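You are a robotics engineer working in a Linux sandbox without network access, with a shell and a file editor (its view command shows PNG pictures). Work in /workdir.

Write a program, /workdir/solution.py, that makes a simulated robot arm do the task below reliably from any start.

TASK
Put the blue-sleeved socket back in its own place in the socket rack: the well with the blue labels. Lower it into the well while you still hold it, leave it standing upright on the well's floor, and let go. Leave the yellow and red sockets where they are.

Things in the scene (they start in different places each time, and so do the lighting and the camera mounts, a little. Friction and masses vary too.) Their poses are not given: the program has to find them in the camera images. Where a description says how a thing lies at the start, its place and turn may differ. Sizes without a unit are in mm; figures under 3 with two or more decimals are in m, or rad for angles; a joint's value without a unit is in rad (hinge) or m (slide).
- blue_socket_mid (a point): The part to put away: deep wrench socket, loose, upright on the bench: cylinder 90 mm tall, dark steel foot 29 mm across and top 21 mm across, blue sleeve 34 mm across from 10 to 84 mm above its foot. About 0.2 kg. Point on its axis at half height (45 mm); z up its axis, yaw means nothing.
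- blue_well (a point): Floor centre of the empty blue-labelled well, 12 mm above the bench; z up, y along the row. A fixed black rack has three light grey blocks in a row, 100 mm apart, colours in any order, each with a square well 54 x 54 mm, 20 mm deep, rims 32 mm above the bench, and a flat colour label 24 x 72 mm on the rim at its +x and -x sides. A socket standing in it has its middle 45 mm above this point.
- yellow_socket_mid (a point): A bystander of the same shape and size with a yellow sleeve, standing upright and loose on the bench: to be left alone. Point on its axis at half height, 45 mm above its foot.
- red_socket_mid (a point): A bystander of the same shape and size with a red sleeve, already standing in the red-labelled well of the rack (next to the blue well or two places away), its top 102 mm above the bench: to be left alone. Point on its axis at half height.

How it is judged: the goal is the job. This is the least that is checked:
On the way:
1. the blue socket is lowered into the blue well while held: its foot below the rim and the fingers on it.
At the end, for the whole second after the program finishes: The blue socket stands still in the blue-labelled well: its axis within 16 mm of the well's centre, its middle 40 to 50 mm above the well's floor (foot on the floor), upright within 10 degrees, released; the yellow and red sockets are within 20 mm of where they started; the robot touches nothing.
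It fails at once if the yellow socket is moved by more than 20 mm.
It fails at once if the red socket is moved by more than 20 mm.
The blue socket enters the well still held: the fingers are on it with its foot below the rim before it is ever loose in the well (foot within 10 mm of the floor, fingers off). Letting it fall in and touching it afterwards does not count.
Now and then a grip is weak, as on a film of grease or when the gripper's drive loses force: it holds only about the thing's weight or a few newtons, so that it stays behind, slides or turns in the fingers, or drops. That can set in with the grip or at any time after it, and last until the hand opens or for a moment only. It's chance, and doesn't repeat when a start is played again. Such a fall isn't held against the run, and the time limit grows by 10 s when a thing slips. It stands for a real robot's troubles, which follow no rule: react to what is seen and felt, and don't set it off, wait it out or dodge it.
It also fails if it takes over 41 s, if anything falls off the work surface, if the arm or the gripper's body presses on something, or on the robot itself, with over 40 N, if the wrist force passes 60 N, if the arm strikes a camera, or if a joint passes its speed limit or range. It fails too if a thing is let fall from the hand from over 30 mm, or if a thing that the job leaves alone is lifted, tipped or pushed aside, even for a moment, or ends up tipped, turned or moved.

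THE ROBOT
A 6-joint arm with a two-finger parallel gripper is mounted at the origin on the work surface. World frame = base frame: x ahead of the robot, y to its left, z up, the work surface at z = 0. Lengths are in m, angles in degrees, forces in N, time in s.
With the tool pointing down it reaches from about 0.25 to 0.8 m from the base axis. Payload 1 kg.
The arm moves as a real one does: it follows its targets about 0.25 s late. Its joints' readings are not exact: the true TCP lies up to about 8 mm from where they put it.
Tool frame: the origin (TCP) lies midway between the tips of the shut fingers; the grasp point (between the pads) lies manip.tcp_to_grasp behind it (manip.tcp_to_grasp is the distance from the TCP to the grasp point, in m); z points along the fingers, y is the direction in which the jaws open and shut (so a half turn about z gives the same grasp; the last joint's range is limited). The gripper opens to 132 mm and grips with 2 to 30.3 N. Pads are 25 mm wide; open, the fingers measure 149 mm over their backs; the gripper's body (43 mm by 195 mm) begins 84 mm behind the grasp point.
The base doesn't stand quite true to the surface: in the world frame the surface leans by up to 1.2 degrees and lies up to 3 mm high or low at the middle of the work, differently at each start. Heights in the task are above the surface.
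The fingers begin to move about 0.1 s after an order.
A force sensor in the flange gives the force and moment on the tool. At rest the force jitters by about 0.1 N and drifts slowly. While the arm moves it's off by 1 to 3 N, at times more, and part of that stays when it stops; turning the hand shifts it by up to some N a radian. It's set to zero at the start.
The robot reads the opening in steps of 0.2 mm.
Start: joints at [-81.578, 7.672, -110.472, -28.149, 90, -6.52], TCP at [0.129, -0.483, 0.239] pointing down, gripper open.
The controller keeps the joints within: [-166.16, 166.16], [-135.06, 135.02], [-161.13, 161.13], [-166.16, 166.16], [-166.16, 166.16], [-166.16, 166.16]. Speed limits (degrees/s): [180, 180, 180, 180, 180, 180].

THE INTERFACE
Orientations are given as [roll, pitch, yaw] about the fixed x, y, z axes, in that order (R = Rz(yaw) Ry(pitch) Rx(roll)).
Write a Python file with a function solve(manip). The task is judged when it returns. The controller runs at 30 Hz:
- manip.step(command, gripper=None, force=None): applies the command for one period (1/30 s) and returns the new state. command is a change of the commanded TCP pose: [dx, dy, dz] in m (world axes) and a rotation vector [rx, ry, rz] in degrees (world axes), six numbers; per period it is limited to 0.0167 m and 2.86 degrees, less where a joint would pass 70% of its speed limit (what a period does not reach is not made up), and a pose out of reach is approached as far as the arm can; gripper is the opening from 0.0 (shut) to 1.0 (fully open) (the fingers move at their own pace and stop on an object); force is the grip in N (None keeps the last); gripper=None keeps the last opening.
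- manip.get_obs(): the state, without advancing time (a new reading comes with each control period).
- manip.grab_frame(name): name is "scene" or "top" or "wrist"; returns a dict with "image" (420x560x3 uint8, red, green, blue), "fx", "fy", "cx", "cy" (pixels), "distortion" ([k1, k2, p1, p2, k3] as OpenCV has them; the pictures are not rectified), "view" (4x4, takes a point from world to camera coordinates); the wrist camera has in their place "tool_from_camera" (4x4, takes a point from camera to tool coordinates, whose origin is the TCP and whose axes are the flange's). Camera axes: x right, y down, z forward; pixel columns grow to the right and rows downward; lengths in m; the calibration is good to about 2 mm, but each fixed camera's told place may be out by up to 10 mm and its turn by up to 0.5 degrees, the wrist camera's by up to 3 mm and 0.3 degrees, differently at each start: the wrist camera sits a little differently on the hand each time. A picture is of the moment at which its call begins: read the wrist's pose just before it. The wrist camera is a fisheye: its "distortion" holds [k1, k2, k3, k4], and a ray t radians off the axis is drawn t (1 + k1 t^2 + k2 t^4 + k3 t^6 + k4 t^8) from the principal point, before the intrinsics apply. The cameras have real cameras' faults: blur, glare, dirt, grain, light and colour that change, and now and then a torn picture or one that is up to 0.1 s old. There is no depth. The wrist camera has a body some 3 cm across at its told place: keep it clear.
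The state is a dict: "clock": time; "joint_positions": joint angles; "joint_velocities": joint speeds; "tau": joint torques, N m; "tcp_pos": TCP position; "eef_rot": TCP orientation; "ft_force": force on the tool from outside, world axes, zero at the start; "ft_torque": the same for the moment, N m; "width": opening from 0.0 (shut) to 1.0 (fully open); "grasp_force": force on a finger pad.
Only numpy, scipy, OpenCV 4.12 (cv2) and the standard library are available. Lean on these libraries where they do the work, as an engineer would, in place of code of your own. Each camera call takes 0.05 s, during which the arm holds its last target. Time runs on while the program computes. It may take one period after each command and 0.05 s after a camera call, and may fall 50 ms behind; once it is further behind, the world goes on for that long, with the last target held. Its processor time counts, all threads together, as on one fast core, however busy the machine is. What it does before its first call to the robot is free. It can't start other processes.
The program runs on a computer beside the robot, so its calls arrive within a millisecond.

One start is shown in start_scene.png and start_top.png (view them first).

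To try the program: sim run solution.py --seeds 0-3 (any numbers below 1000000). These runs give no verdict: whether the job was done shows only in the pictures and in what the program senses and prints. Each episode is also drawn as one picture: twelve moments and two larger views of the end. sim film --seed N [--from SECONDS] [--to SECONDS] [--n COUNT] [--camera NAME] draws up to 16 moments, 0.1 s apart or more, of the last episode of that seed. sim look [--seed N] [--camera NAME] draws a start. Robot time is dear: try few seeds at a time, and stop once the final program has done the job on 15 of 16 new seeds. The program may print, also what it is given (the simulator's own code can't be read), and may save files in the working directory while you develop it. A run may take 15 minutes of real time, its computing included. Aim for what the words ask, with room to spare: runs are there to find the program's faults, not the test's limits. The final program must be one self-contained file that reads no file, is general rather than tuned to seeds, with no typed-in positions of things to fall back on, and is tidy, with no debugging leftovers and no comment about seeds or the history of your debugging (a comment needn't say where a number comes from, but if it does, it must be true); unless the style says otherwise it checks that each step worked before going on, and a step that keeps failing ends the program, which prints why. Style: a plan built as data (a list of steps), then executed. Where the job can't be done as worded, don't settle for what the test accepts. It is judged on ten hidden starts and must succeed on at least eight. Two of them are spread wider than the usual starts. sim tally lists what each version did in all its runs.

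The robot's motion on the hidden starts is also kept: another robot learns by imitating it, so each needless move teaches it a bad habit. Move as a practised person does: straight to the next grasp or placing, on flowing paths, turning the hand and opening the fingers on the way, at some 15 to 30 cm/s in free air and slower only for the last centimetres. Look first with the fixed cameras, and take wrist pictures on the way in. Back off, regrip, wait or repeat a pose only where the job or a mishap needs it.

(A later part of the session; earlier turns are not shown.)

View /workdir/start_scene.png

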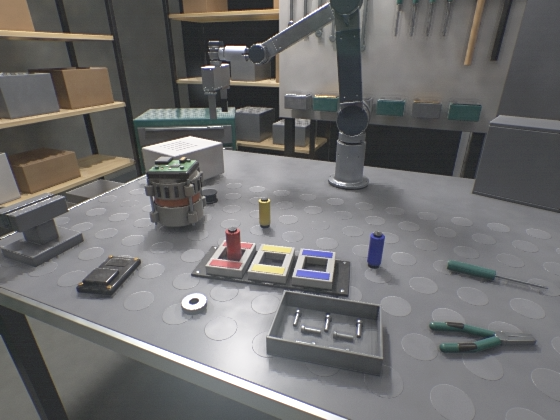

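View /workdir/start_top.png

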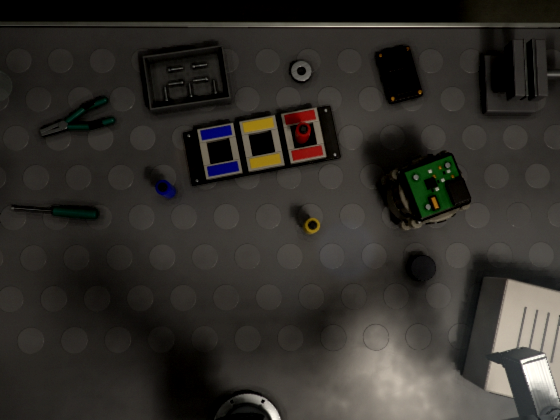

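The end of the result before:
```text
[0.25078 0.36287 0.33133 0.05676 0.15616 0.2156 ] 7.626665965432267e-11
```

```bash
cd /workdir && cat -n solution.py | sed -n 1,520p
```

```bash
cd /workdir && cat -n solution.py | sed -n 520,1100p
```

```bash
cd /workdir && cat rec.py inj_drop.py truth.py t8.py; ls
```

```text
     1	"""Put the blue-sleeved socket into the blue-labelled well of the socket rack.
     2	
     3	The fixed cameras give the layout, wrist pictures taken on the move refine it and watch the
     4	socket in the fingers, and the force sensor finds the well's floor. The plan and the remedies
     5	for setbacks are lists of steps, at the end of the file.
     6	
     7	Poses are 4x4 matrices in m and rad. A socket's frame is at its middle, z towards its top.
     8	The rack's frame is at the centre of the blue well's rim, y along the row.
     9	"""
    10	import itertools
    11	from collections import Counter, deque
    12	from dataclasses import dataclass
    13	
    14	import cv2
    15	import numpy as np
    16	from scipy.interpolate import BSpline
    17	from scipy.linalg import block_diag
    18	from scipy.ndimage import map_coordinates
    19	from scipy.spatial.transform import Rotation
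    20	
    21	cv2.setNumThreads(1)
    22	
    23	# Things
    24	SOCKET_HALF = 0.045
    25	SLEEVE_RADIUS, SLEEVE_ENDS = 0.017, np.array([-0.035, 0.039])
    26	FOOT_RADIUS, TOP_RADIUS = 0.0145, 0.0105
    27	TOP_SEEN_RADIUS = 0.0093  # the steel top looks this small, as the sleeve's colour spills on to it
    28	FOOT = np.array([0.0, 0.0, -SOCKET_HALF])
    29	RIM_HEIGHT, WELL_DEPTH, WELL_HALF, WELL_PITCH = 0.032, 0.020, 0.027, 0.100
    30	LABEL_HALF, LABEL_OFFSET = np.array([0.012, 0.036]), 0.0435
    31	BLOCK_HALF = np.array([0.060, 0.050])
    32	LEANING_TILT, LEANING_OVER_RIM = np.radians(64), 0.013  # a socket toppled with its foot in a well
    33	MOTOR_RADIUS, MOTOR_HEIGHT = 0.095, 0.185  # the one thing nearby as tall as the gripper's body
    34	SEARCH_MIN, SEARCH_MAX = np.array([0.15, -0.55]), np.array([0.85, 0.55])
    35	
    36	# Robot
    37	PERIOD, LAG = 1 / 30, 0.25
    38	MAX_MOVE, MAX_TURN = 0.0165, np.radians(2.8)
    39	FULL_OPENING, OPENING, GRIP_FORCE = 0.132, 0.070, 22.0
    40	SPEED, CREEP, ACCELERATION, BRAKING, TURN_RATE = 0.28, 0.025, 0.7, 0.22, np.radians(70)
    41	MAX_TWIST, WRIST_REACH = np.radians(150), (0.28, 0.76)
    42	GRIP_ABOVE_MIDDLE = 0.010  # so that the socket hangs upright and the fingers stay above the rim
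    43	BODY_EDGE = (0.023, -0.096)  # x, z of the gripper body's edge that bounds the wrist camera's view
    44	MARGIN = 0.025  # wanted between the hand and anything else
    45	TOUCH_FORCE = 3.5
    46	PICTURE_INTERVAL = 0.2
    47	MAX_TRIES = 4
    48	
    49	UP = np.array([0.0, 0.0, 1.0])
    50	POINT_DOWN = Rotation.from_euler("x", np.pi)
    51	FIXED_CAMERAS = ("top", "scene")
    52	
    53	
    54	class Setback(Exception):
    55	    """A step did not work; `remedy` names the steps that go on from here."""
    56	
    57	    def __init__(self, reason, remedy):
    58	        super().__init__(reason)
    59	        self.remedy = remedy
    60	
    61	
    62	# ---------------------------------------------------------------- geometry
    63	
    64	def pose(position, rotation=Rotation.identity()):
    65	    matrix = np.eye(4)
    66	    matrix[:3, :3], matrix[:3, 3] = rotation.as_matrix(), position
    67	    return matrix
    68	
    69	
    70	def rotation_of(matrix):
    71	    return Rotation.from_matrix(matrix[:3, :3])
    72	
    73	
    74	def about(axis, angle):
    75	    return Rotation.from_euler(axis, angle)
    76	
    77	
    78	def apply(matrix, points):
    79	    return points @ matrix[:3, :3].T + matrix[:3, 3]
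    80	
    81	
    82	def into(matrix, points):
    83	    return (points - matrix[:3, 3]) @ matrix[:3, :3]
    84	
    85	
    86	def nudged(matrix, change):
    87	    """The pose moved and turned by six numbers in its own frame."""
    88	    return matrix @ pose(change[:3], Rotation.from_rotvec(change[3:]))
    89	
    90	
    91	def raised(matrix, height):
    92	    return pose(height * UP) @ matrix
    93	
    94	
    95	def lean(socket):
    96	    return np.arccos(np.clip(socket[2, 2], -1, 1))
    97	
    98	
    99	def standing(socket):
   100	    return lean(socket) < 0.01
   101	
   102	
   103	def resting(matrix, height, yaw=0.0, tilt=0.0):
   104	    """The freedom (see `fit`) of a thing that may have shifted over what it rests on."""
   105	    return block_diag(matrix[:3, :3].T * [0.02, 0.02, height], np.c_[yaw * matrix[2, :3], [0, tilt, 0]])
   106	
   107	
   108	def between_pads(across, along, turn):
   109	    """The freedom (see `fit`) of a socket in the fingers, its y axis along the jaws."""
   110	    return np.diag([across, across, along, 0.0, turn, 0.0])
   111	
   112	
   113	def median_pose(poses):
   114	    turns = [(rotation_of(p) * rotation_of(poses[-1]).inv()).as_rotvec() for p in poses]
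   115	    return pose(np.median([p[:3, 3] for p in poses], axis=0),
   116	                Rotation.from_rotvec(np.median(turns, axis=0)) * rotation_of(poses[-1]))
   117	
   118	
   119	# ---------------------------------------------------------------- seeing
   120	
   121	class View:
   122	    """One picture as maps of colour strength, with the camera that took it."""
   123	
   124	    def __init__(self, frame, tool=None):
   125	        """`tool` is the tool's pose for a wrist picture, None for a fixed camera's."""
   126	        self.tool = tool
   127	        self.camera = np.linalg.inv(frame["view"]) if tool is None else tool @ frame["tool_from_camera"]
   128	        self.lens = cv2 if tool is None else cv2.fisheye
   129	        self.k = np.array([[frame["fx"], 0, frame["cx"]], [0, frame["fy"], frame["cy"]], [0, 0, 1]])
   130	        self.distortion = np.asarray(frame["distortion"], float)
   131	        image = cv2.GaussianBlur(frame["image"].astype(np.float32), (0, 0), 0.8)
   132	        grey = np.median(image[100:320:6, 140:420:6].reshape(-1, 3), axis=0) + 5
   133	        r, g, b = (c * float(grey.mean() / m) for c, m in zip(cv2.split(image), grey))
   134	        self.light = np.maximum(np.maximum(r, g), b) + float(8 + 0.25 * grey.mean())
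   135	        self.colour = {"blue": (b - np.maximum(r, g)) / self.light,
   136	                       "red": (r - np.maximum(g, b)) / self.light,
   137	                       "green": (g - np.maximum(r, b)) / self.light,
   138	                       "yellow": (np.minimum(r, g) - b) / self.light}
   139	
   140	    @property
   141	    def eye(self):
   142	        return self.camera[:3, 3]
   143	
   144	    def project(self, points):
   145	        local = into(self.camera, points.reshape(-1, 1, 3))
   146	        local[..., 2] = np.maximum(local[..., 2], 1e-3)
   147	        pixels = self.lens.projectPoints(local, np.zeros(3), np.zeros(3), self.k, self.distortion)[0]
   148	        return pixels.reshape(*points.shape[:-1], 2)
   149	
   150	    def on_level(self, pixels, height):
   151	        """Where the pixels' rays meet a level plane."""
   152	        flat = self.lens.undistortPoints(np.asarray(pixels, float).reshape(-1, 1, 2), self.k, self.distortion)
   153	        rays = np.c_[flat.reshape(-1, 2), np.ones(len(flat))] @ self.camera[:3, :3].T
   154	        return self.eye + rays * (height - self.eye[2]) / np.minimum(rays[:, 2:], -1e-3)
   155	
   156	    def read(self, colours, pixels):
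   157	        """The strength of colours[i] at pixels[i]."""
   158	        values = np.zeros(pixels.shape[:-1])
   159	        for colour in set(colours):
   160	            values[colours == colour] = sample(self.colour[colour], pixels[colours == colour])
   161	        return values
   162	
   163	    def blobs(self, colour, height, ignore=()):
   164	        """The pixels of the larger patches of a colour that lie over the work, largest first."""
   165	        mask = (self.colour[colour] > 0.13).astype(np.uint8)
   166	        for polygon in ignore:
   167	            cv2.fillConvexPoly(mask, np.rint(self.project(polygon)).astype(np.int32), 0)
   168	        _, labels, stats, centres = cv2.connectedComponentsWithStats(mask)
   169	        places = self.on_level(centres, height)[:, :2]
   170	        areas = stats[:, cv2.CC_STAT_AREA] * np.all((places > SEARCH_MIN) & (places < SEARCH_MAX), axis=1)
   171	        largest = [i for i in 1 + np.argsort(-areas[1:])[:5] if areas[i] > 40]
   172	        return [cv2.findNonZero((labels == i).astype(np.uint8))[:, 0] for i in largest]
   173	
   174	
   175	def sample(image, pixels):
   176	    return map_coordinates(image, [pixels[..., 1], pixels[..., 0]], order=1)
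   177	
   178	
   179	# An outline is a function of the eye's place in a thing's frame. It gives points on the edges
   180	# of the thing's coloured parts: (colours, points, along the edge, out of the colour).
   181	
   182	def rack_outline(places):
   183	    """The edges of the six labels; `places` counts each colour's blocks from the blue one."""
   184	    sides = [[x, y, 0] for x in (-1, 1) for y in np.linspace(-0.85, 0.85, 7)]
   185	    ends = [[x, y, 0] for x in (-0.4, 0.4) for y in (-1, 1)]
   186	    ring = np.array(sides + ends)
   187	    points = np.vstack([ring * [*LABEL_HALF, 0] + [side * LABEL_OFFSET, place * WELL_PITCH, 0]
   188	                        for place in places.values() for side in (-1, 1)])
   189	    outward = np.tile(np.trunc(ring), (2 * len(places), 1))
   190	    edges = np.repeat(list(places), 2 * len(ring)), points, np.cross(UP, outward), outward
   191	    return lambda eye: edges
   192	
   193	
   194	def circle(angles):
   195	    return np.c_[np.cos(angles), np.sin(angles), np.zeros(len(angles))]
   196	
   197	
   198	def grazing(eye, radius):
   199	    """The eye's bearing from a cylinder's axis, and the angle from there to its silhouette."""
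   200	    return np.arctan2(eye[1], eye[0]), np.arccos(radius / max(np.hypot(eye[0], eye[1]), radius))
   201	
   202	
   203	def end_arc(eye, radius, end):
   204	    """The part of a cylinder's end that lies on its silhouette: (points, along, outward)."""
   205	    facing, spread = grazing(eye, radius)
   206	    face_seen = (eye[2] - end) * end > 0
   207	    middle, half = (facing + np.pi, np.pi - spread) if face_seen else (facing, spread)
   208	    ring = circle(middle + half * np.linspace(-0.85, 0.85, max(2, int(8 * half))))
   209	    outward = ring if face_seen else np.tile(np.sign(end) * UP, (len(ring), 1))
   210	    return radius * ring + end * UP, np.cross(UP, ring), outward
   211	
   212	
   213	def joined(colour, parts):
   214	    points, along, outward = map(np.vstack, zip(*parts))
   215	    return np.full(len(points), colour), points, along, outward
   216	
   217	
   218	def sleeve_outline(colour):
   219	    """The sleeve's silhouette and, from close above, the steel top against it."""
   220	    def outline(eye):
   221	        facing, spread = grazing(eye, SLEEVE_RADIUS)
   222	        parts = [end_arc(eye, SLEEVE_RADIUS, end) for end in SLEEVE_ENDS]
   223	        for side in (-1, 1):
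   224	            ring = circle(np.full(max(2, int(7 * spread)), facing + side * spread))
   225	            along = np.outer(np.linspace(*(0.9 * SLEEVE_ENDS), len(ring)), UP)
   226	            parts.append((SLEEVE_RADIUS * ring + along, np.tile(UP, (len(ring), 1)), ring))
   227	        if np.hypot(eye[0], eye[1]) < 0.7 * (eye[2] - SOCKET_HALF) < 0.13:
   228	            ring = circle(np.linspace(-np.pi, np.pi, 14, endpoint=False))
   229	            parts.append((TOP_SEEN_RADIUS * ring + (SLEEVE_ENDS[1] + SOCKET_HALF) / 2 * UP, np.cross(UP, ring), -ring))
   230	        return joined(colour, parts)
   231	    return outline
   232	
   233	
   234	def steel_outline(eye):
   235	    """The outer edges of a socket's foot and top."""
   236	    return joined("steel", [end_arc(eye, FOOT_RADIUS, -SOCKET_HALF), end_arc(eye, TOP_RADIUS, SOCKET_HALF)])
   237	
   238	
   239	@dataclass
   240	class Fit:
   241	    pose: np.ndarray
   242	    support: float  # the share of the outline that lies on an edge of its colour
   243	
   244	
   245	def drawn(view, outline, where, hidden):
   246	    """The visible part of an outline: its colours, points, pixels and normals in the picture."""
   247	    colours, points, along, outward = outline(into(where, view.eye))
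   248	    pixels, ahead, out = view.project(apply(where, points + 1e-3 * np.stack([0 * points, along, outward])))
   249	    normals = (ahead - pixels) @ np.array([[0, 1], [-1, 0]])
   250	    normals *= np.sign(np.sum(normals * (out - pixels), axis=1, keepdims=True))
   251	    normals /= np.linalg.norm(normals, axis=1, keepdims=True) + 1e-12
   252	    seen = np.ones(len(points), bool)
   253	    for test in hidden:
   254	        seen &= ~test(view, apply(where, points))
   255	    return colours[seen], points[seen], pixels[seen], normals[seen]
   256	
   257	
   258	def fit(view, outline, guess, freedom, reach=0.0, hidden=()):
   259	    """Lay an outline on the colour edges near a guessed pose.
   260	
   261	    The columns of `freedom` are the ways the guess may be wrong, each a nudge of likely size.
   262	    `reach` is how far to search sideways first; `hidden` are tests for world points that show no edge.
   263	    """
   264	    change = np.zeros(6)
   265	    for span, reach in ((3, reach), (3, 0), (2, 0)):
   266	        colours, points, pixels, normals = drawn(view, outline, nudged(guess, change), hidden)
   267	        if len(points) < 16:
   268	            return Fit(guess, 0.0)
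   269	        start = pixels
   270	        if reach:
   271	            radius = reach * view.k[0, 0] / np.linalg.norm(guess[:3, 3] - view.eye)
   272	            steps = np.linspace(-radius, radius, 2 * int(min(radius / 1.5, 7)) + 3)
   273	            shifts = np.array(list(itertools.product(steps, steps)))
   274	            inner, outer = (view.read(colours, (pixels + gap * normals)[:, None] + shifts) for gap in (-2, 2))
   275	            start = pixels + shifts[np.argmax(np.clip(inner - outer, -0.25, 0.25).sum(axis=0))]
   276	
   277	        # Along each normal, find where the colour falls off.
   278	        offsets = np.arange(-span - 1, span + 1.25, 0.5)
   279	        profile = view.read(colours, start[:, None] + offsets[:, None] * normals[:, None])
   280	        fall = profile[:, :-4] - profile[:, 4:]
   281	        strength = fall.max(axis=1)
   282	        weight = np.maximum(fall - 0.6 * strength[:, None], 0) + 1e-9
   283	        miss = weight @ offsets[2:-2] / weight.sum(axis=1) + np.sum((start - pixels) * normals, axis=1)
   284	        typical = {colour: np.percentile(strength[colours == colour], 70) for colour in set(colours)}
   285	        found = strength > np.maximum(0.018, [0.3 * typical[colour] for colour in colours])
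   286	
   287	        # Reweighted least squares, linearised about the present pose.
   288	        trials = np.stack([apply(nudged(guess, change + step), points) for step in 1e-4 * np.eye(6)])
   289	        slope = np.sum((view.project(trials) - pixels) * normals, axis=2).T / 1e-4
   290	        wanted, trust = miss + slope @ change, found.astype(float)
   291	        for _ in range(5):
   292	            rows = slope @ freedom * trust[:, None]
   293	            change = freedom @ np.linalg.solve(rows.T @ rows + np.eye(rows.shape[1]), rows.T @ (wanted * trust))
   294	            error = wanted - slope @ change
   295	            trust = found / np.hypot(1, error / 0.7)
   296	    return Fit(nudged(guess, change), float(np.mean(found & (np.abs(error) < 1.2))))
   297	
   298	
   299	def best(fits):
   300	    return max(fits, key=lambda f: f.support, default=Fit(np.eye(4), 0.0))
   301	
   302	
   303	def find_rack(view):
   304	    """Search a plan view at rim height for three pairs of labels in a row, in any order."""
   305	    cell = 0.005
   306	    axes = [np.arange(low, high, cell) for low, high in zip(SEARCH_MIN, SEARCH_MAX)]
   307	    grid = np.stack(np.meshgrid(*axes, [RIM_HEIGHT], indexing="ij"), axis=-1)[:, :, 0]
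   308	    pixels = view.project(grid).astype(np.float32)
   309	    plans = {colour: np.clip(cv2.remap(view.colour[colour], pixels, None, cv2.INTER_LINEAR), 0, 0.3)
   310	             for colour in ("blue", "yellow", "red")}
   311	    patch = np.moveaxis(np.mgrid[-15:16, -15:16], 0, -1) * cell
   312	    peaks = []
   313	    for yaw in np.radians(np.arange(-90, 90, 6)):
   314	        turn = about("z", yaw).as_matrix()[:2, :2]
   315	        local = np.abs(patch @ turn)
   316	        label = np.all(np.abs(local - [LABEL_OFFSET, 0]) < LABEL_HALF, axis=-1)
   317	        around = np.all(local < BLOCK_HALF, axis=-1) & ~label
   318	        kernel = label / label.sum() - around / around.sum()
   319	        match = {c: np.sqrt(np.maximum(cv2.filter2D(plan, -1, kernel), 0)) for c, plan in plans.items()}
   320	        pitch = WELL_PITCH / cell * turn[::-1, 1]
   321	        beside = {(c, k): cv2.warpAffine(match[c], np.c_[np.eye(2), -k * pitch], grid.shape[1::-1])
   322	                  for c in ("yellow", "red") for k in (-2, -1, 1, 2)}
   323	        for b, y, r in itertools.permutations(range(3)):
   324	            _, score, _, (j, i) = cv2.minMaxLoc(match["blue"] + beside["yellow", y - b] + beside["red", r - b])
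   325	            peaks.append((score, grid[i, j], yaw, {"blue": 0, "yellow": y - b, "red": r - b}))
   326	    _, centre, yaw, places = max(peaks, key=lambda peak: peak[0])
   327	    guess = pose(centre, about("z", yaw))
   328	    return fit(view, rack_outline(places), guess, resting(guess, 0.0, yaw=0.1), 0.008), places
   329	
   330	
   331	def end_for_end(socket):
   332	    """The socket turned round, its sleeve in the same place."""
   333	    return nudged(socket, [0, 0, SLEEVE_ENDS.sum(), 0, np.pi, 0])
   334	
   335	
   336	def foot_evidence(view, socket):
   337	    """Positive if a toppled socket's dark ends fit its pose better than the reverse of it."""
   338	    def darkening(where):
   339	        _, _, pixels, normals = drawn(view, steel_outline, where, ())
   340	        inner, outer = (sample(view.light, pixels + gap * normals) for gap in (-1.2, 1.2))
   341	        return np.mean((outer - inner) / (outer + inner))
   342	    return darkening(socket) - darkening(end_for_end(socket))
   343	
   344	
   345	# ---------------------------------------------------------------- moving
   346	
   347	def wrist_angles(tool):
   348	    """The hand's pitch, roll and twist relative to the plane of the arm, all 0 pointing down."""
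   349	    plane = about("z", np.arctan2(tool[1, 3], tool[0, 3]))
   350	    return (plane.inv() * rotation_of(tool) * POINT_DOWN).as_euler("YXZ")
   351	
   352	
   353	class Path:
   354	    """A rounded up-over-down path that ends in a vertical descent of about `rise`.
   355	
   356	    The goal may change while the path is followed. The hand turns between the two verticals.
   357	    """
   358	    SAMPLES = np.linspace(0, 1, 251)
   359	    BASIS = BSpline.design_matrix(SAMPLES, np.r_[0, 0, np.linspace(0, 1, 6), 1, 1], 2).toarray()
   360	    CORNER = 0.04
   361	
   362	    def __init__(self, start, goal, rise):
   363	        self.start, self.rise = start, rise
   364	        self.first_angles, self.last_angles = wrist_angles(start), wrist_angles(goal)
   365	        self.corners = self.corners_to(goal)
   366	        self.run = np.r_[0, np.cumsum(np.linalg.norm(np.diff(self.BASIS @ self.corners, axis=0), axis=1))]
   367	        self.length = self.run[-1]
   368	        self.turn_from, self.turn_to = np.interp([0.2, 0.8], self.SAMPLES, self.run) + [0, 1e-4]
   369	
   370	    def corners_to(self, goal):
   371	        start, end = self.start[:3, 3], goal[:3, 3]
   372	        over_end = end + self.rise * UP
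   373	        over_start = np.r_[start[:2], max(start[2], over_end[2])]
   374	        middle = (over_start + over_end) / 2 + 0.06 * np.linalg.norm((end - start)[:2]) * UP
   375	        radius = (np.linalg.norm(start[:2]) + np.linalg.norm(end[:2])) / 2
   376	        middle[:2] *= max(1, min(radius, 0.42) / np.linalg.norm(middle[:2]))  # swing round the base
   377	        leave, enter = (np.maximum(low, high - 2 * self.CORNER * UP)
   378	                        for low, high in ((start, over_start), (end, over_end)))
   379	        return np.array([start, leave, over_start, middle, over_end, enter, end])
   380	
   381	    def steer(self, goal, share):
   382	        self.corners += share * (self.corners_to(goal) - self.corners)
   383	        self.last_angles += share * (wrist_angles(goal) - self.last_angles)
   384	
   385	    def at(self, distance):
   386	        position = np.array([np.interp(distance, self.run, c) for c in (self.BASIS @ self.corners).T])
   387	        share = np.clip((distance - self.turn_from) / (self.turn_to - self.turn_from), 0, 1)
   388	        angles = self.first_angles + share * share * (3 - 2 * share) * (self.last_angles - self.first_angles)
   389	        plane = about("z", np.arctan2(position[1], position[0]))
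   390	        return pose(position, plane * Rotation.from_euler("YXZ", angles) * POINT_DOWN)
   391	
   392	    def speed_limit(self, distance):
   393	        angle = np.linalg.norm(self.last_angles - self.first_angles)
   394	        if angle < 0.1 or distance > self.turn_to:
   395	            return SPEED
   396	        turning = TURN_RATE * (self.turn_to - self.turn_from) / (1.5 * angle)
   397	        return min(SPEED, np.sqrt(turning ** 2 + 2 * ACCELERATION * max(self.turn_from - distance, 0)))
   398	
   399	
   400	class Arm:
   401	    def __init__(self, manip):
   402	        self.manip = manip
   403	        self.state = manip.get_obs()
   404	        self.aim = self.tool  # the commanded pose
   405	        self.lifts = deque(maxlen=14)  # recent upward forces
   406	        self.last_picture = -np.inf
   407	
   408	    @property
   409	    def tool(self):
   410	        return pose(self.state["tcp_pos"], Rotation.from_euler("xyz", self.state["eef_rot"], degrees=True))
   411	
   412	    @property
   413	    def clock(self):
   414	        return self.state["clock"]
   415	
   416	    @property
   417	    def width(self):
   418	        return self.state["width"] * FULL_OPENING
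   419	
   420	    def step(self, target=None, opening=None):
   421	        target = self.aim if target is None else target
   422	        move = target[:3, 3] - self.aim[:3, 3]
   423	        turn = (rotation_of(target) * rotation_of(self.aim).inv()).as_rotvec()
   424	        move *= MAX_MOVE / max(np.linalg.norm(move), MAX_MOVE)
   425	        turn *= MAX_TURN / max(np.linalg.norm(turn), MAX_TURN)
   426	        self.aim = pose(self.aim[:3, 3] + move, Rotation.from_rotvec(turn) * rotation_of(self.aim))
   427	        gripper = None if opening is None else opening / FULL_OPENING
   428	        self.state = self.manip.step([*move, *np.degrees(turn)], gripper, GRIP_FORCE)
   429	        self.lifts.append(self.state["ft_force"][2])
   430	
   431	    def wait(self, seconds, opening=None, until=lambda: False):
   432	        deadline = self.clock + seconds
   433	        while self.clock < deadline and not until():
   434	            self.step(opening=opening)
   435	
   436	    def open(self):
   437	        """Open the fingers; returns whether they are clear of a socket."""
   438	        def clear():
   439	            return self.width > OPENING - 0.015
   440	        self.step(opening=OPENING)
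   441	        self.wait(1.0, until=clear)
   442	        return clear()
   443	
   444	    def on_sleeve(self):
   445	        return self.width > 2 * SLEEVE_RADIUS - 0.003
   446	
   447	    def holding(self):
   448	        return self.state["grasp_force"] > 0.5
   449	
   450	    def gripping(self):
   451	        return self.state["grasp_force"] > GRIP_FORCE / 2
   452	
   453	    def touching(self):
   454	        """Whether the hand has just begun to be pushed up."""
   455	        lifts = list(self.lifts)
   456	        return len(lifts) > 8 and min(lifts[-2:]) - np.median(lifts[:-5]) > TOUCH_FORCE
   457	
   458	    def halt(self):
   459	        """Take back the part of the descent that the arm has not yet made."""
   460	        target = raised(self.aim, max(0.0, self.tool[2, 3] - self.aim[2, 3]))
   461	        while target[2, 3] - self.aim[2, 3] > 1e-5:
   462	            self.step(target)
   463	
   464	    def recentre(self):
   465	        """At rest in free air: a hard touch or a limit may have cost the controller part of its orders."""
   466	        self.aim = self.tool
   467	
   468	    def picture_due(self):
   469	        return self.clock - self.last_picture > PICTURE_INTERVAL
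   470	
   471	    def look(self, name):
   472	        self.state = self.manip.get_obs()
   473	        if name == "wrist":
   474	            self.last_picture = self.clock
   475	        return View(self.manip.grab_frame(name), self.tool if name == "wrist" else None)
   476	
   477	    def follow(self, path, goal, opening=None, creep=0.0, pace=CREEP):
   478	        """Follow a path to the pose goal(), the last `creep` m at `pace`; yields the way left each period."""
   479	        done, speed, clock = 0.0, 0.0, self.clock - PERIOD
   480	        while True:
   481	            dt, clock = min(self.clock - clock, 0.1), self.clock
   482	            braked = np.sqrt(pace ** 2 + 2 * BRAKING * max(path.length - done - creep, 0))
   483	            speed = min(speed + ACCELERATION * dt, path.speed_limit(done), braked)
   484	            done = min(done + speed * dt, path.length)
   485	            path.steer(goal(), min(1.0, dt / 0.12))
   486	            target = path.at(done)
   487	            self.step(target, opening)
   488	            yield path.length - done
   489	            if done >= path.length and np.allclose(self.aim, target, atol=1e-4):
   490	                return
   491	
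   492	    def rise_to(self, height):
   493	        """Move straight up unless already that high; yields as follow does."""
   494	        goal = raised(self.aim, max(0.0, height - self.aim[2, 3]))
   495	        return self.follow(Path(self.aim, goal, 0.0), lambda: goal)
   496	
   497	
   498	# Balls (x, y, z, radius) in the tool frame that enclose the hand: fingers, body, camera, wrist.
   499	HAND = np.array([[0, side * (OPENING / 2 + 0.004), z, 0.013] for side in (-1, 1) for z in (-0.012, -0.04, -0.07)]
   500	                + [[0, y, z, 0.028] for y in np.linspace(-0.078, 0.078, 5) for z in (-0.117, -0.155)]
   501	                + [[0.065, 0.007, -0.156, 0.022], [0, 0, -0.22, 0.045], [0, 0, -0.28, 0.05]])
   502	
   503	FINGERTIPS = np.array([[x, side * (OPENING / 2 + 0.004), 0] for x in (-0.0125, 0.0125) for side in (-1, 1)])
   504	
   505	
   506	def beyond_reach(tool):
   507	    """How far the wrist would lie outside the ring in which the arm works well."""
   508	    radius = np.linalg.norm(apply(tool, HAND[-1, :3])[:2])
   509	    return abs(radius - np.clip(radius, *WRIST_REACH))
   510	
   511	
   512	def clearance(tool, balls, posts):
   513	    """The least gap between balls fixed to the tool and upright posts (x, y, top, radius)."""
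   514	    centres = apply(tool, balls[:, :3])[:, None]
   515	    aside = np.linalg.norm(centres[..., :2] - posts[:, :2], axis=-1) - posts[:, 3]
   516	    above = centres[..., 2] - posts[:, 2]
   517	    return np.min(np.hypot(np.maximum(aside, 0), np.maximum(above, 0)) - balls[:, 3:])
   518	
   519	
   520	# ---------------------------------------------------------------- the steps
```

```text
   520	# ---------------------------------------------------------------- the steps
   521	
   522	class Job:
   523	    """What is known of the scene, and the steps that act on it."""
   524	
   525	    def __init__(self, manip):
   526	        self.arm = Arm(manip)
   527	        self.grasp_point = np.array([0.0, 0.0, -manip.tcp_to_grasp])
   528	        self.places = None
   529	        self.rack = None
   530	        self.rack_sightings = deque(maxlen=5)
   531	        self.rack_by_camera = {}  # where each fixed camera has the rack
   532	        self.bystanders = []  # (top centre in the rack's frame, radius)
   533	        self.socket = None  # where the blue socket stands or lies; kept while it is carried
   534	        self.socket_over_rim = None
   535	        self.socket_sightings = deque(maxlen=3)
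   536	        self.gripped = None  # its pose in the tool frame as the fingers shut
   537	        self.held = None  # and as it is now
   538	        self.early_stops = 0
   539	
   540	    # -- knowledge
   541	
   542	    def posts(self):
   543	        return np.array([[*apply(self.rack, top), radius] for top, radius in self.bystanders])
   544	
   545	    def from_well(self, points):
   546	        """Each point's x and y distance from the centre of the nearest well."""
   547	        x, y, _ = np.moveaxis(into(self.rack, points), -1, 0)
   548	        return np.stack([np.abs(x), np.min([np.abs(y - k * WELL_PITCH) for k in self.places.values()], axis=0)], axis=-1)
   549	
   550	    def ground(self, points):
   551	        """The height of what is under each point: a well's floor, a rim or the bench."""
   552	        offset = self.from_well(points)
   553	        over = [np.all(offset < half, axis=-1) for half in (WELL_HALF, BLOCK_HALF)]
   554	        return self.rack[2, 3] - np.select(over, [WELL_DEPTH, 0.0], RIM_HEIGHT)
   555	
   556	    def foot(self):
   557	        return apply(self.arm.tool @ self.held, FOOT)
   558	
   559	    def in_well(self):
   560	        """The pose of a socket standing in the middle of the blue well."""
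   561	        return raised(self.rack, SOCKET_HALF - WELL_DEPTH)
   562	
   563	    def over_well(self, point):
   564	        return np.all(np.abs(into(self.rack, point)[:2]) < WELL_HALF - FOOT_RADIUS)
   565	
   566	    def aligned(self, name, view):
   567	        """A fixed camera's view, moved so that it has the rack where the rack is known to be."""
   568	        view.camera = pose(self.rack[:3, 3] - self.rack_by_camera.get(name, self.rack)[:3, 3]) @ view.camera
   569	        return view
   570	
   571	    # -- tests for the points of an outline that show no edge in a view
   572	
   573	    def wrist_rays(self, view, points):
   574	        """The camera's place and its rays to the points, in the tool frame, scaled to unit z."""
   575	        eye = into(view.tool, view.eye)
   576	        rays = into(view.tool, points) - eye
   577	        return eye, rays / np.maximum(rays[:, 2:], 1e-6)
   578	
   579	    def behind_body(self, view, points):
   580	        if view.tool is None:
   581	            return np.zeros(len(points), bool)
   582	        eye, rays = self.wrist_rays(view, points)
   583	        return eye[0] + rays[:, 0] * (BODY_EDGE[1] - eye[2]) < BODY_EDGE[0]
   584	
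   585	    def behind_hand(self, view, points):
   586	        """Behind the gripper's body, its fingers or the socket in them."""
   587	        covered = self.behind_body(view, points)
   588	        eye, rays = self.wrist_rays(view, points)
   589	        for z in (-0.07, -0.05, -0.03, -0.015, 0.0):
   590	            x, y, _ = (eye + rays * (z - eye[2])).T
   591	            covered |= (np.abs(x) < 0.016) & (np.abs(np.abs(y) - self.arm.width / 2 - 0.005) < 0.008)
   592	        if self.held is not None:
   593	            for centre in apply(self.held, np.outer(np.linspace(*SLEEVE_ENDS, 5), UP)):
   594	                off_ray = np.linalg.norm(np.cross(rays, centre - eye), axis=1) / np.linalg.norm(rays, axis=1)
   595	                covered |= off_ray < SLEEVE_RADIUS + 0.004
   596	        return covered
   597	
   598	    def lost_in_rack(self, view, points):
   599	        """Behind a rim, or in front of a blue label."""
   600	        rim, rays = self.rack[2, 3], points - view.eye
   601	        crossing = view.eye + rays * (rim - view.eye[2]) / np.minimum(rays[:, 2:], -1e-6)
   602	        on_label = np.abs(np.abs(into(self.rack, crossing)[:, :2]) - [LABEL_OFFSET, 0]) < LABEL_HALF + 0.005
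   603	        return np.all(on_label, axis=1) | ((points[:, 2] < rim) & (self.ground(crossing) == rim))
   604	
   605	    # -- finding and following things
   606	
   607	    def guesses(self, view, blob, toppled):
   608	        """The ways a socket could stand or lie to make a patch of colour: (pose, doubt about its tilt)."""
   609	        def middle(height):
   610	            return view.on_level(blob.mean(axis=0), height)[0]
   611	
   612	        bench = self.rack[2, 3] - RIM_HEIGHT
   613	        yield pose(middle(self.ground(middle(bench + SOCKET_HALF)) + SOCKET_HALF)), 0.0
   614	        if not toppled:
   615	            return
   616	        along = np.linalg.eigh(np.cov(view.on_level(blob, bench + SLEEVE_RADIUS)[:, :2].T))[1][:, 1]
   617	        flat = Rotation.from_euler("ZY", [np.arctan2(along[1], along[0]), np.pi / 2])
   618	        on_rack = middle(self.rack[2, 3] + LEANING_OVER_RIM)
   619	        wells = apply(self.rack, np.array([[0, k * WELL_PITCH, 0] for k in self.places.values()]))
   620	        off_centre = min((on_rack - wells)[:, :2], key=np.linalg.norm)
   621	        if self.ground(on_rack) <= bench:
   622	            yield pose(middle(bench + SLEEVE_RADIUS), flat), 0.03
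   623	        elif 0.005 < np.linalg.norm(off_centre) < 0.030:  # too far to one side to bridge the well
   624	            x, y = along * np.sign(along @ off_centre)
   625	            yield pose(on_rack, Rotation.from_euler("ZY", [np.arctan2(y, x), LEANING_TILT])), 0.05
   626	        else:
   627	            yield pose(middle(self.rack[2, 3] + SLEEVE_RADIUS), flat), 0.03
   628	
   629	    def fit_sleeve(self, view, guess, freedom, reach=0.0, colour="blue"):
   630	        return fit(view, sleeve_outline(colour), guess, freedom, reach, [self.behind_body, self.lost_in_rack])
   631	
   632	    def find_socket(self, views, colour, toppled=False):
   633	        """The pose the views agree on best, as measured in the first of them that sees it well."""
   634	        corners = np.array([[1, 1, 0], [1, -1, 0], [-1, -1, 0], [-1, 1, 0]]) * [*(LABEL_HALF + 0.005), 0]
   635	        labels = [apply(self.rack, corners + [side * LABEL_OFFSET, self.places[colour] * WELL_PITCH, 0])
   636	                  for side in (-1, 1)]
   637	        fits = [self.fit_sleeve(view, guess, resting(guess, 0.0, yaw=0.4, tilt=doubt), 0.012, colour)
   638	                for view in views for blob in view.blobs(colour, SOCKET_HALF, labels)
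   639	                for guess, doubt in self.guesses(view, blob, toppled)]
   640	        leading = [f.pose for f in sorted(fits, key=lambda f: -f.support)[:5] if f.support > 0.6]
   641	        if toppled:
   642	            leading.append(self.in_well())
   643	        checked = [[self.fit_sleeve(view, guess, resting(guess, 0.0, yaw=0.1), 0.012, colour) for view in views]
   644	                   for guess in leading]
   645	        winner = max(checked, key=lambda seen: sum(max(f.support - 0.5, 0) for f in seen), default=[])
   646	        result = next((f for f in winner if f.support > 0.75), best(winner))
   647	        if lean(result.pose) > np.radians(78):
   648	            evidence = sum(foot_evidence(view, f.pose) * (f.support > 0.75) for view, f in zip(views, winner))
   649	            if evidence < 0:
   650	                result.pose = end_for_end(result.pose)
   651	        return result
   652	
   653	    def locate(self):
   654	        """Look for the blue socket, standing or toppled, with all cameras."""
   655	        views = [self.arm.look("wrist"), *(self.aligned(name, self.arm.look(name)) for name in FIXED_CAMERAS)]
   656	        return self.find_socket(views, "blue", toppled=True)
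   657	
   658	    def remember_socket(self, socket):
   659	        self.socket, self.socket_over_rim = socket, socket[2, 3] - self.rack[2, 3]
   660	
   661	    def sight_rack(self, view):
   662	        """Refine the rack's place. A distant sight is rough: it serves only until there is a near one."""
   663	        near = np.linalg.norm((view.eye - self.rack[:3, 3])[:2]) < 0.22
   664	        if self.rack_sightings and not near:
   665	            return
   666	        result = fit(view, rack_outline(self.places), self.rack, resting(self.rack, 0.01 * near, yaw=0.03),
   667	                     0.015 if len(self.rack_sightings) > 2 else 0.04, [self.behind_hand])
   668	        if result.support < (0.42 if near else 0.7):
   669	            return
   670	        if near:
   671	            self.rack_sightings.append(result.pose)
   672	        before, self.rack = self.rack, median_pose(self.rack_sightings) if near else result.pose
   673	        if not self.socket_sightings:
   674	            self.socket = pose(self.rack[:3, 3] - before[:3, 3]) @ self.socket
   675	
   676	    def sight_socket(self, view):
   677	        guess = raised(self.socket, self.rack[2, 3] + self.socket_over_rim - self.socket[2, 3])
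   678	        freedom = resting(guess, 0.003) if standing(guess) else resting(guess, 0.003, yaw=0.2, tilt=0.02)
   679	        reach = 0.015 if self.socket_sightings else 0.03
   680	        result = fit(view, sleeve_outline("blue"), guess, freedom, reach, [self.behind_hand, self.lost_in_rack])
   681	        if result.support > 0.7:
   682	            self.socket_sightings.append(result.pose)
   683	            self.socket = median_pose(self.socket_sightings)
   684	
   685	    def sight_held(self, view, margin=0.18):
   686	        """Follow the socket in the fingers, if a slide down or a turn fits better by `margin`."""
   687	        was = view.tool @ self.held
   688	        unmoved = self.fit_sleeve(view, was, between_pads(0.0, 0.0, 0.0)).support
   689	        if unmoved > 0.75:
   690	            return
   691	        trials = [(slide, 0.0) for slide in (0.003, 0.014, 0.027)] + [(0.0, turn) for turn in (-0.25, 0.25)]
   692	        if unmoved < 0.3:
   693	            trials += [(0.0, -0.5), (0.0, 0.5)]
   694	        result = best(self.fit_sleeve(view, nudged(was, [0, 0, -slide, 0, turn, 0]),
   695	                                      between_pads(0.0005, 0.008, 0.05 if turn else 0.01)) for slide, turn in trials)
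   696	        change = np.linalg.inv(was) @ result.pose
   697	        moved = change[2, 3] < -0.003 or lean(change) > np.radians(10)
   698	        if moved and result.support > max(unmoved, 0.55) + margin:
   699	            self.held = self.held @ change
   700	
   701	    def feel_held(self):
   702	        """Fingers that hold something narrower than the sleeve have the socket by its steel top."""
   703	        if self.arm.holding() and not self.arm.on_sleeve():
   704	            self.held = nudged(self.held, [0, 0, into(self.held, np.zeros(3))[2] - SLEEVE_ENDS[1], 0, 0, 0])
   705	
   706	    # -- choosing moves
   707	
   708	    def easiest(self, options):
   709	        """Of tool poses, each with a price, the one within reach and clear of things that needs least turning."""
   710	        now, posts = wrist_angles(self.arm.aim), self.posts()
   711	
   712	        def cost(option):
   713	            tool, price = option
   714	            angles = wrist_angles(tool)
   715	            return (price + np.linalg.norm(angles - now) + 100 * max(0, abs(angles[2]) - MAX_TWIST)
   716	                    + 200 * max(0, MARGIN - clearance(tool, HAND, posts)) + 50 * beyond_reach(tool))
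   717	        return min(options, key=cost)[0]
   718	
   719	    def facing_down(self, position):
   720	        """The easiest pose at a position with the fingers pointing down."""
   721	        yaw = np.arctan2(position[1], position[0]) + wrist_angles(self.arm.aim)[2]
   722	        return self.easiest([(pose(position, about("z", yaw + turn) * POINT_DOWN), 0.0)
   723	                             for turn in np.radians(np.arange(-90, 91, 10))])
   724	
   725	    def path_to(self, goal, rise):
   726	        """The lowest path that passes clear of the bystanders."""
   727	        balls, posts = HAND, self.posts()
   728	        if self.held is not None:
   729	            axis = apply(self.held, np.outer([-0.033, 0, 0.033], UP))
   730	            balls = np.vstack([HAND, np.c_[axis, np.full(3, SLEEVE_RADIUS)]])
   731	        wanted = min(MARGIN, *(clearance(end, balls, posts) - 0.003 for end in (self.arm.aim, goal)))
   732	        for extra in np.arange(0, 0.15, 0.015):
   733	            path = Path(self.arm.aim, goal, rise + extra)
   734	            if all(clearance(path.at(d), balls, posts) > wanted for d in np.arange(0, path.length, 0.025)):
   735	                break
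   736	        return path
   737	
   738	    # -- steps
   739	
   740	    def survey(self):
   741	        """Find the rack, the sockets and the motor with the fixed cameras."""
   742	        views = [self.arm.look(name) for name in FIXED_CAMERAS]
   743	        found = [find_rack(views[0])]
   744	        if found[0][0].support < 0.75:
   745	            found.append(find_rack(views[1]))
   746	        rack, self.places = max(found, key=lambda pair: pair[0].support)
   747	        if rack.support < 0.55:
   748	            raise Setback("the rack is not to be seen", "look again")
   749	        self.rack = rack.pose
   750	        for name, view in zip(FIXED_CAMERAS, views):
   751	            own = fit(view, rack_outline(self.places), self.rack, resting(self.rack, 0.0, yaw=0.03), 0.04)
   752	            if own.support > 0.5:
   753	                self.rack_by_camera[name] = own.pose
   754	            self.aligned(name, view)
   755	        blue, yellow = (self.find_socket(views, colour) for colour in ("blue", "yellow"))
   756	        if min(blue.support, yellow.support) < 0.65:
   757	            raise Setback("the blue and yellow sockets are not both to be seen", "look again")
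   758	        self.remember_socket(blue.pose)
   759	        self.bystanders = [(into(self.rack, apply(yellow.pose, -FOOT)), SLEEVE_RADIUS),
   760	                           (np.array([0, self.places["red"] * WELL_PITCH, 2 * SOCKET_HALF - WELL_DEPTH]), WELL_HALF)]
   761	        for board in views[0].blobs("green", MOTOR_HEIGHT)[:1]:
   762	            top = views[0].on_level(cv2.minAreaRect(board)[0], MOTOR_HEIGHT)[0]
   763	            self.bystanders.append((into(self.rack, top), MOTOR_RADIUS))
   764	
   765	    def choose_grasp(self):
   766	        """The tool's pose in the socket's frame."""
   767	        centre = apply(self.socket, GRIP_ABOVE_MIDDLE * UP)
   768	        if standing(self.socket):
   769	            tool = self.facing_down(centre + self.grasp_point)
   770	        else:
   771	            # The hand leans towards the socket's top, by up to half the turn that will stand it up.
   772	            bearing, options = np.arctan2(self.socket[1, 2], self.socket[0, 2]), []
   773	            for (share, price), twist in itertools.product(((0.45, 0.0), (0.35, 0.3), (0.25, 0.8)), (0, np.pi)):
   774	                turn = Rotation.from_euler("ZYZ", [bearing, lean(self.socket) * share, twist]) * POINT_DOWN
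   775	                options.append((pose(centre + 0.005 * UP - turn.apply(self.grasp_point), turn), price))
   776	            tool = self.easiest(options)
   777	        return np.linalg.inv(self.socket) @ tool
   778	
   779	    def reach(self):
   780	        """Bring the open fingers down on either side of the socket, looking on the way."""
   781	        arm, upright, grasp = self.arm, standing(self.socket), self.choose_grasp()
   782	        self.socket_sightings.clear()
   783	
   784	        def goal():
   785	            tool = self.socket @ grasp
   786	            tips = apply(tool, FINGERTIPS)
   787	            return raised(tool, max(0.0, *(self.ground(tips) + 0.004 - tips[:, 2])))
   788	
   789	        if beyond_reach(goal()) > 0.04:
   790	            raise Setback("the socket lies out of reach", "search")
   791	        above = arm.aim[2, 3] - goal()[2, 3]
   792	        astride = upright and above < 0.08 and np.linalg.norm((goal() - arm.aim)[:2, 3]) < 0.012
   793	        path = Path(arm.aim, goal(), max(0.0, above)) if astride else self.path_to(goal(), np.clip(above, 0.10, 0.13))
   794	        creep, pace = (0.0, CREEP) if upright else (0.018, CREEP / 2)  # toppled, the tips come close to the bench
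   795	        for left in arm.follow(path, goal, OPENING, creep, pace):
   796	            if left < 0.10 and arm.touching():
   797	                break
   798	            if creep < left < 0.35 and arm.picture_due():
   799	                view = arm.look("wrist")
   800	                self.sight_rack(view)
   801	                self.sight_socket(view)
   802	            if left < 0.05 and upright and not astride and not self.socket_sightings:
   803	                raise Setback("the wrist camera does not see the socket", "search")
   804	        near = 0.012 if upright else 0.003
   805	        arm.wait(0.6, until=lambda: arm.touching() or np.linalg.norm((arm.tool - arm.aim)[:3, 3]) < near)
   806	        if arm.touching():
   807	            arm.halt()
   808	        if np.linalg.norm((arm.tool - goal())[:3, 3]) > 0.014:
   809	            raise Setback("the fingers did not get down beside the socket", "search")
   810	
   811	    def grip(self):
   812	        """Shut the fingers, check what they hold and see how it sits."""
   813	        arm = self.arm
   814	        arm.wait(0.8, opening=0.0, until=lambda: arm.width < OPENING - 0.02 and arm.gripping())
   815	        if abs(arm.width - 2 * SLEEVE_RADIUS) > 0.003:
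   816	            raise Setback(f"the fingers stopped {1000 * arm.width:.0f} mm apart, not on the sleeve", "search")
   817	        # The pads square the socket up to the jaws.
   818	        seen = np.linalg.inv(arm.tool) @ self.socket
   819	        self.held = pose(seen[:3, 3] * [1, 0, 1], about("y", np.arctan2(seen[0, 2], seen[2, 2])))
   820	        view, freedom = arm.look("wrist"), between_pads(0.005, 0.005, 0.0 if standing(self.socket) else 0.1)
   821	        result = self.fit_sleeve(view, arm.tool @ self.held, freedom, 0.005)
   822	        if result.support > 0.6:
   823	            self.held = np.linalg.inv(arm.tool) @ result.pose
   824	        self.gripped, self.socket = self.held, pose(apply(arm.tool, self.held[:3, 3]), rotation_of(self.socket))
   825	        if not arm.gripping():
   826	            raise Setback("the grip is weak", "regrip")
   827	
   828	    def carry(self):
   829	        """Lift the socket, carry it over and lower it until it stands on the well's floor."""
   830	        arm = self.arm
   831	        overshoot = 0.012  # how far below the expected floor the socket may feel for it
   832	
   833	        def placing(turn):
   834	            floor = apply(self.rack, -(WELL_DEPTH + overshoot) * UP)
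   835	            return pose(floor - FOOT, turn) @ np.linalg.inv(self.held)
   836	
   837	        swing = np.arctan2(*self.rack[1::-1, 3]) - np.arctan2(*arm.aim[1::-1, 3])
   838	        jaws = arm.aim[:2, 1] * self.held[1, 1]
   839	        yaws = np.arctan2(-jaws[0], jaws[1]) + swing + np.radians(np.arange(-180, 180, 10))
   840	        turn = rotation_of(self.easiest([(placing(about("z", yaw)), 0.0) for yaw in yaws]) @ self.held)
   841	        path = self.path_to(placing(turn), overshoot + WELL_DEPTH + 0.025 + Path.CORNER)
   842	        lifted = entered = False
   843	        for left in arm.follow(path, lambda: placing(turn), creep=overshoot + 0.007):
   844	            over_rim = into(self.rack, self.foot())[2]
   845	            lifted = lifted or over_rim > 0.005
   846	            if left < 0.07 and arm.touching():
   847	                break
   848	            entered = entered or (lifted and over_rim < 0 and self.over_well(self.foot()) and arm.holding())
   849	            if entered:
   850	                continue
   851	            if arm.picture_due():
   852	                view = arm.look("wrist")
   853	                self.sight_rack(view)
   854	                self.sight_held(view)
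   855	            self.check_hold()
   856	            if left < 0.06 and not self.rack_sightings:
   857	                raise Setback("the wrist camera does not see the rack", "lower again")
   858	        arm.wait(LAG, until=arm.touching)
   859	        arm.halt()
   860	
   861	        def seated():
   862	            return into(self.rack, self.foot())[2] < -WELL_DEPTH / 3 and self.over_well(self.foot())
   863	
   864	        if not seated():
   865	            self.sight_held(arm.look("wrist"), margin=0.05)  # it may have slid down and met the floor early
   866	        if not seated() and arm.on_sleeve():
   867	            # Stopping early twice, well centred, means that it hangs lower than the camera can tell.
   868	            self.early_stops += 1
   869	            if self.early_stops < 2 or not self.over_well(self.foot()):
   870	                raise Setback("the socket met something above the well's floor", "lower again")
   871	
   872	    def check_hold(self):
   873	        """Stop for a lost socket, or for a poor hold while the socket is still over its old place."""
   874	        arm = self.arm
   875	        if arm.width < 1.5 * TOP_RADIUS:
   876	            raise Setback("the socket left the fingers", "search")
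   877	        self.feel_held()
   878	        if standing(self.socket) and np.linalg.norm((arm.aim @ self.gripped - self.socket)[:2, 3]) < 0.010:
   879	            if not arm.gripping():
   880	                raise Setback("the grip weakened", "regrip")
   881	            if np.linalg.norm((self.held - self.gripped)[:3, 3]) > 0.015:
   882	                raise Setback("the socket slides in the fingers", "regrip")
   883	
   884	    def put_back(self):
   885	        """Stand a poorly held socket where it was."""
   886	        arm = self.arm
   887	
   888	        def goal():
   889	            return pose(self.socket[:3, 3] - arm.aim[:3, :3] @ self.held[:3, 3], rotation_of(arm.aim))
   890	
   891	        above = arm.aim[2, 3] - goal()[2, 3]
   892	        if above < 0.005:
   893	            return
   894	        for left in arm.follow(Path(arm.aim, goal(), above), goal, creep=0.006):
   895	            if not arm.holding() or (left < 0.025 and arm.touching()):
   896	                break
   897	            self.feel_held()
   898	            if arm.picture_due():
   899	                self.sight_held(arm.look("wrist"))
   900	        arm.wait(LAG, until=lambda: not arm.holding() or arm.touching())
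   901	        arm.halt()
   902	
   903	    def back_off(self):
   904	        """Lift the socket clear of the rim and take a steady look at the rack."""
   905	        for _ in self.arm.rise_to(self.arm.aim[2, 3] + max(0.0, 0.02 - into(self.rack, self.foot())[2])):
   906	            pass
   907	        self.arm.wait(2 * LAG)
   908	        self.arm.recentre()
   909	        self.sight_rack(self.arm.look("wrist"))
   910	
   911	    def let_go(self):
   912	        if not self.arm.open():
   913	            raise Setback("the fingers do not open", "open again")
   914	        self.held = None
   915	
   916	    def withdraw(self):
   917	        """Rise clear of the socket and check that it stands in the well."""
   918	        arm, expected = self.arm, self.in_well()
   919	
   920	        def as_expected(result):
   921	            return standing(result.pose) and np.linalg.norm((result.pose - expected)[:2, 3]) < WELL_HALF
   922	
   923	        for _ in arm.rise_to(apply(expected, -FOOT)[2] + 0.04):
   924	            pass
   925	        for view in (self.aligned("scene", arm.look("scene")), arm.look("wrist")):
   926	            result = self.fit_sleeve(view, expected, resting(expected, 0.002), 0.010)
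   927	            if result.support > 0.72 and as_expected(result):
   928	                return
   929	        result = self.locate()
   930	        if result.support < 0.8:
   931	            raise Setback("the socket is not to be seen clearly", "check again")
   932	        if not as_expected(result):
   933	            raise Setback("the socket does not stand in the well", "search")
   934	
   935	    def await_rest(self):
   936	        """Watch the socket until it has stopped rolling."""
   937	        arm = self.arm
   938	        arm.wait(LAG)
   939	        last, deadline = best([]), arm.clock + 4.0
   940	        while arm.clock < deadline:
   941	            result = self.locate()
   942	            arm.step()
   943	            if min(result.support, last.support) > 0.7 and np.linalg.norm((result.pose - last.pose)[:2, 3]) < 0.004:
   944	                self.remember_socket(result.pose)
   945	                return
   946	            last = result
   947	        raise Setback("the socket is not seen at rest anywhere", "search")
   948	
   949	    def search(self):
   950	        """After a mishap: find where the socket has come to rest, and look at it from above."""
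   951	        arm, height = self.arm, self.rack[2, 3] + 0.125
   952	        self.held = None
   953	        arm.open()
   954	        for _ in arm.rise_to(height):
   955	            pass
   956	        self.await_rest()
   957	        arm.recentre()
   958	        radius = np.linalg.norm(self.socket[:2, 3])
   959	        vantage = self.facing_down(np.r_[self.socket[:2, 3] * np.clip(radius, *WRIST_REACH) / radius, height])
   960	        if np.linalg.norm((vantage - arm.aim)[:2, 3]) > 0.06 or arm.aim[2, 2] > -0.9:
   961	            for _ in arm.follow(self.path_to(vantage, 0.0), lambda: vantage):
   962	                pass
   963	            self.await_rest()
   964	
   965	
   966	# ---------------------------------------------------------------- the plan
   967	
   968	PLACE = [Job.carry, Job.let_go, Job.withdraw]
   969	PICK_AND_PLACE = [Job.reach, Job.grip, *PLACE]
   970	PLAN = [Job.survey, *PICK_AND_PLACE]
   971	REMEDIES = {
   972	    "look again": PLAN,
   973	    "search": [Job.search, *PICK_AND_PLACE],
   974	    "regrip": [Job.put_back, Job.let_go, *PICK_AND_PLACE],
   975	    "lower again": [Job.back_off, *PLACE],
   976	    "open again": [Job.let_go, Job.withdraw],
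   977	    "check again": [Job.withdraw],
   978	}
   979	
   980	
   981	def solve(manip):
   982	    job, steps, failures = Job(manip), deque(PLAN), Counter()
   983	    while steps:
   984	        step = steps.popleft()
   985	        try:
   986	            step(job)
   987	        except Setback as setback:
   988	            failures[step] += 1
   989	            print(f"{job.arm.clock:.1f} s, {step.__name__}: {setback}")
   990	            if failures[step] >= MAX_TRIES:
   991	                print(f"Giving up: {step.__name__} failed {MAX_TRIES} times.")
   992	                return
   993	            steps = deque(REMEDIES[setback.remedy])
   994	    print(f"{job.arm.clock:.1f} s: the blue socket stands in its well.")
```

```text


# ---- development harness
import os, pickle, time as _t
_solve = solve
LOG=[]
np.set_printoptions(precision=1,suppress=True,linewidth=200)
def _wrap(name, after):
    f=getattr(Job,name)
    def g(self,*a,**k):
        r=f(self,*a,**k); after(self,r); return r
    g.__name__=name; setattr(Job,name,g)
_fit=fit; _last=[]
def fit(*a,**k):
    r=_fit(*a,**k); _last.append(r); return r
def _l(tag,j,m):
    if not _last: return
    LOG.append(f"{j.arm.clock:.2f} {tag} {m[:3,3]*1000} ax{np.degrees(m[:3,2])} raw {_last[-1].pose[:3,3]*1000} sup {[round(f.support,2) for f in _last[-5:]]} w {j.arm.width*1000:.1f} g {j.arm.state['grasp_force']:.1f} tcp {j.arm.tool[:3,3]*1000}"); _last.clear()
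_wrap('sight_rack',lambda j,r:_l('rack',j,j.rack))
_wrap('sight_socket',lambda j,r:_l('  sock',j,j.socket))
_wrap('sight_held',lambda j,r:_l('  held',j,j.held))
_wrap('locate',lambda j,r:(print(f'{j.arm.clock:.1f} locate',r.pose[:3,3]*1000,np.degrees(r.pose[:3,2]),round(r.support,2)),_l('locate',j,r.pose)))
_lg=Job.let_go; _ca=Job.carry; _wd=Job.withdraw
def carry(j):
    J[0]=j; _ca(j); print(f'{j.arm.clock:.1f} seated foot',into(j.rack,j.foot())*1000,'slid',(j.held-j.gripped)[:3,3]*1000,'gripped',j.gripped[:3,3]*1000,'F',np.array(j.arm.lifts)[[0,-3,-1]],'clear %.0f'%(1000*clearance(j.arm.tool,HAND,j.posts())))
def withdraw(j):
    _last.clear(); _wd(j); u=[round(f.support,2) for f in _last[-2:]]; j.arm.wait(.3); f=j.fit_sleeve(j.arm.look('wrist'),j.in_well(),resting(j.in_well(),.004),.01); print('  final',u,into(j.rack,f.pose[:3,3])*1000,round(f.support,2))
J=[None]
for L in (PLACE,PICK_AND_PLACE,PLAN,*REMEDIES.values()):
    for i,s in enumerate(L): L[i]={_ca:carry,_wd:withdraw}.get(s,s)
class _Rec:
    def __init__(s, m): s.m=m; s.tcp_to_grasp=m.tcp_to_grasp; s.steps=[]; s.frames=[]; s.o=None; s.t0=None
    def get_obs(s): s.o=s.m.get_obs(); return s.o
    def step(s,c,gripper=None,force=None):
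        c,gripper,force=inject(s,c,gripper,force)
        s.o=s.m.step(c,gripper,force); s.steps.append((list(c),gripper,s.o)); return s.o
    def grab_frame(s,n):
        f=s.m.grab_frame(n); s.frames.append((n,s.o,f)); return f
def inject(s,c,g,f): return c,g,f
def solve(manip):
    r=_Rec(manip)
    try: _solve(r)
    finally:
        k='%s_%d'%(_t.strftime('%H%M%S'),abs(r.frames[0][2]['view'][0,3])*1e5); print('rec',k,'max|j6| %.0f'%max(abs(s[2]['joint_positions'][5]) for s in r.steps))
        open(f'/workdir/r/{k}.log','w').write('\n'.join(LOG)); pickle.dump((r.steps,r.frames[:85]),open(f'/workdir/r/{k}.pkl','wb'))
_st={}
def inject(s,c,g,f):
    o=s.o
    if 't' not in _st and o['grasp_force']>10: _st['t']=o['clock']
    if 't' in _st and DELAY<o['clock']-_st['t']<DELAY+0.3 and g is None: g=0.45
    elif 't' in _st and DELAY+0.3<=o['clock']-_st['t']<DELAY+0.4 and g is None: g=0.0
    return c,g,f
_s2=_solve
def _solve(m):
    _s2(m); j=J[0]; a=j.arm
    g=pose([-.17,0,.08])@a.aim
    for _ in a.follow(Path(a.aim,g,0.0),lambda:g): pass
    a.wait(.3)
    v=j.aligned('top',a.look('top')); r=fit(v,rack_outline(j.places),j.rack,resting(j.rack,0,yaw=.03),.01); j.rack=r.pose
    f=j.fit_sleeve(v,j.in_well(),resting(j.in_well(),0),.01); print('  TRUTH',into(j.rack,f.pose[:3,3])*1000,round(f.support,2),round(r.support,2))
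import pickle,sys,numpy as np
np.set_printoptions(precision=1,suppress=True,linewidth=200)
S,F=pickle.load(open(f'r/{sys.argv[1]}.pkl','rb'))
p=F[0][1]['tcp_pos']+np.cumsum([s[0][:3] for s in S],0)
for a,b,k in eval(sys.argv[2]):
  for i,(c,g,o) in enumerate(S):
    if a<o['clock']<b and i%k==0: print(f"{o['clock']:.2f}",p[i]*1e3,o['tcp_pos']*1e3,o['ft_force'],f"{o['width']*132:.1f} {o['grasp_force']:.1f}",o['joint_positions'].round())
  print()
d
dev.py
ends.pkl
inj_drop.py
inj_weak.py
mont.py
mot.py
pics
probe.py
r
rec.py
solution.py
start_scene.png
start_top.png
t0.py
t1.py
t10.py
t11.py
t12.py
t13.py
t14.py
t15.py
t16.py
t17.py
t18.py
t19.py
t2.py
t20.py
t3.py
t4.py
t5.py
t6.py
t7.py
t8.py
t9.py
truth.py
vis.py
```

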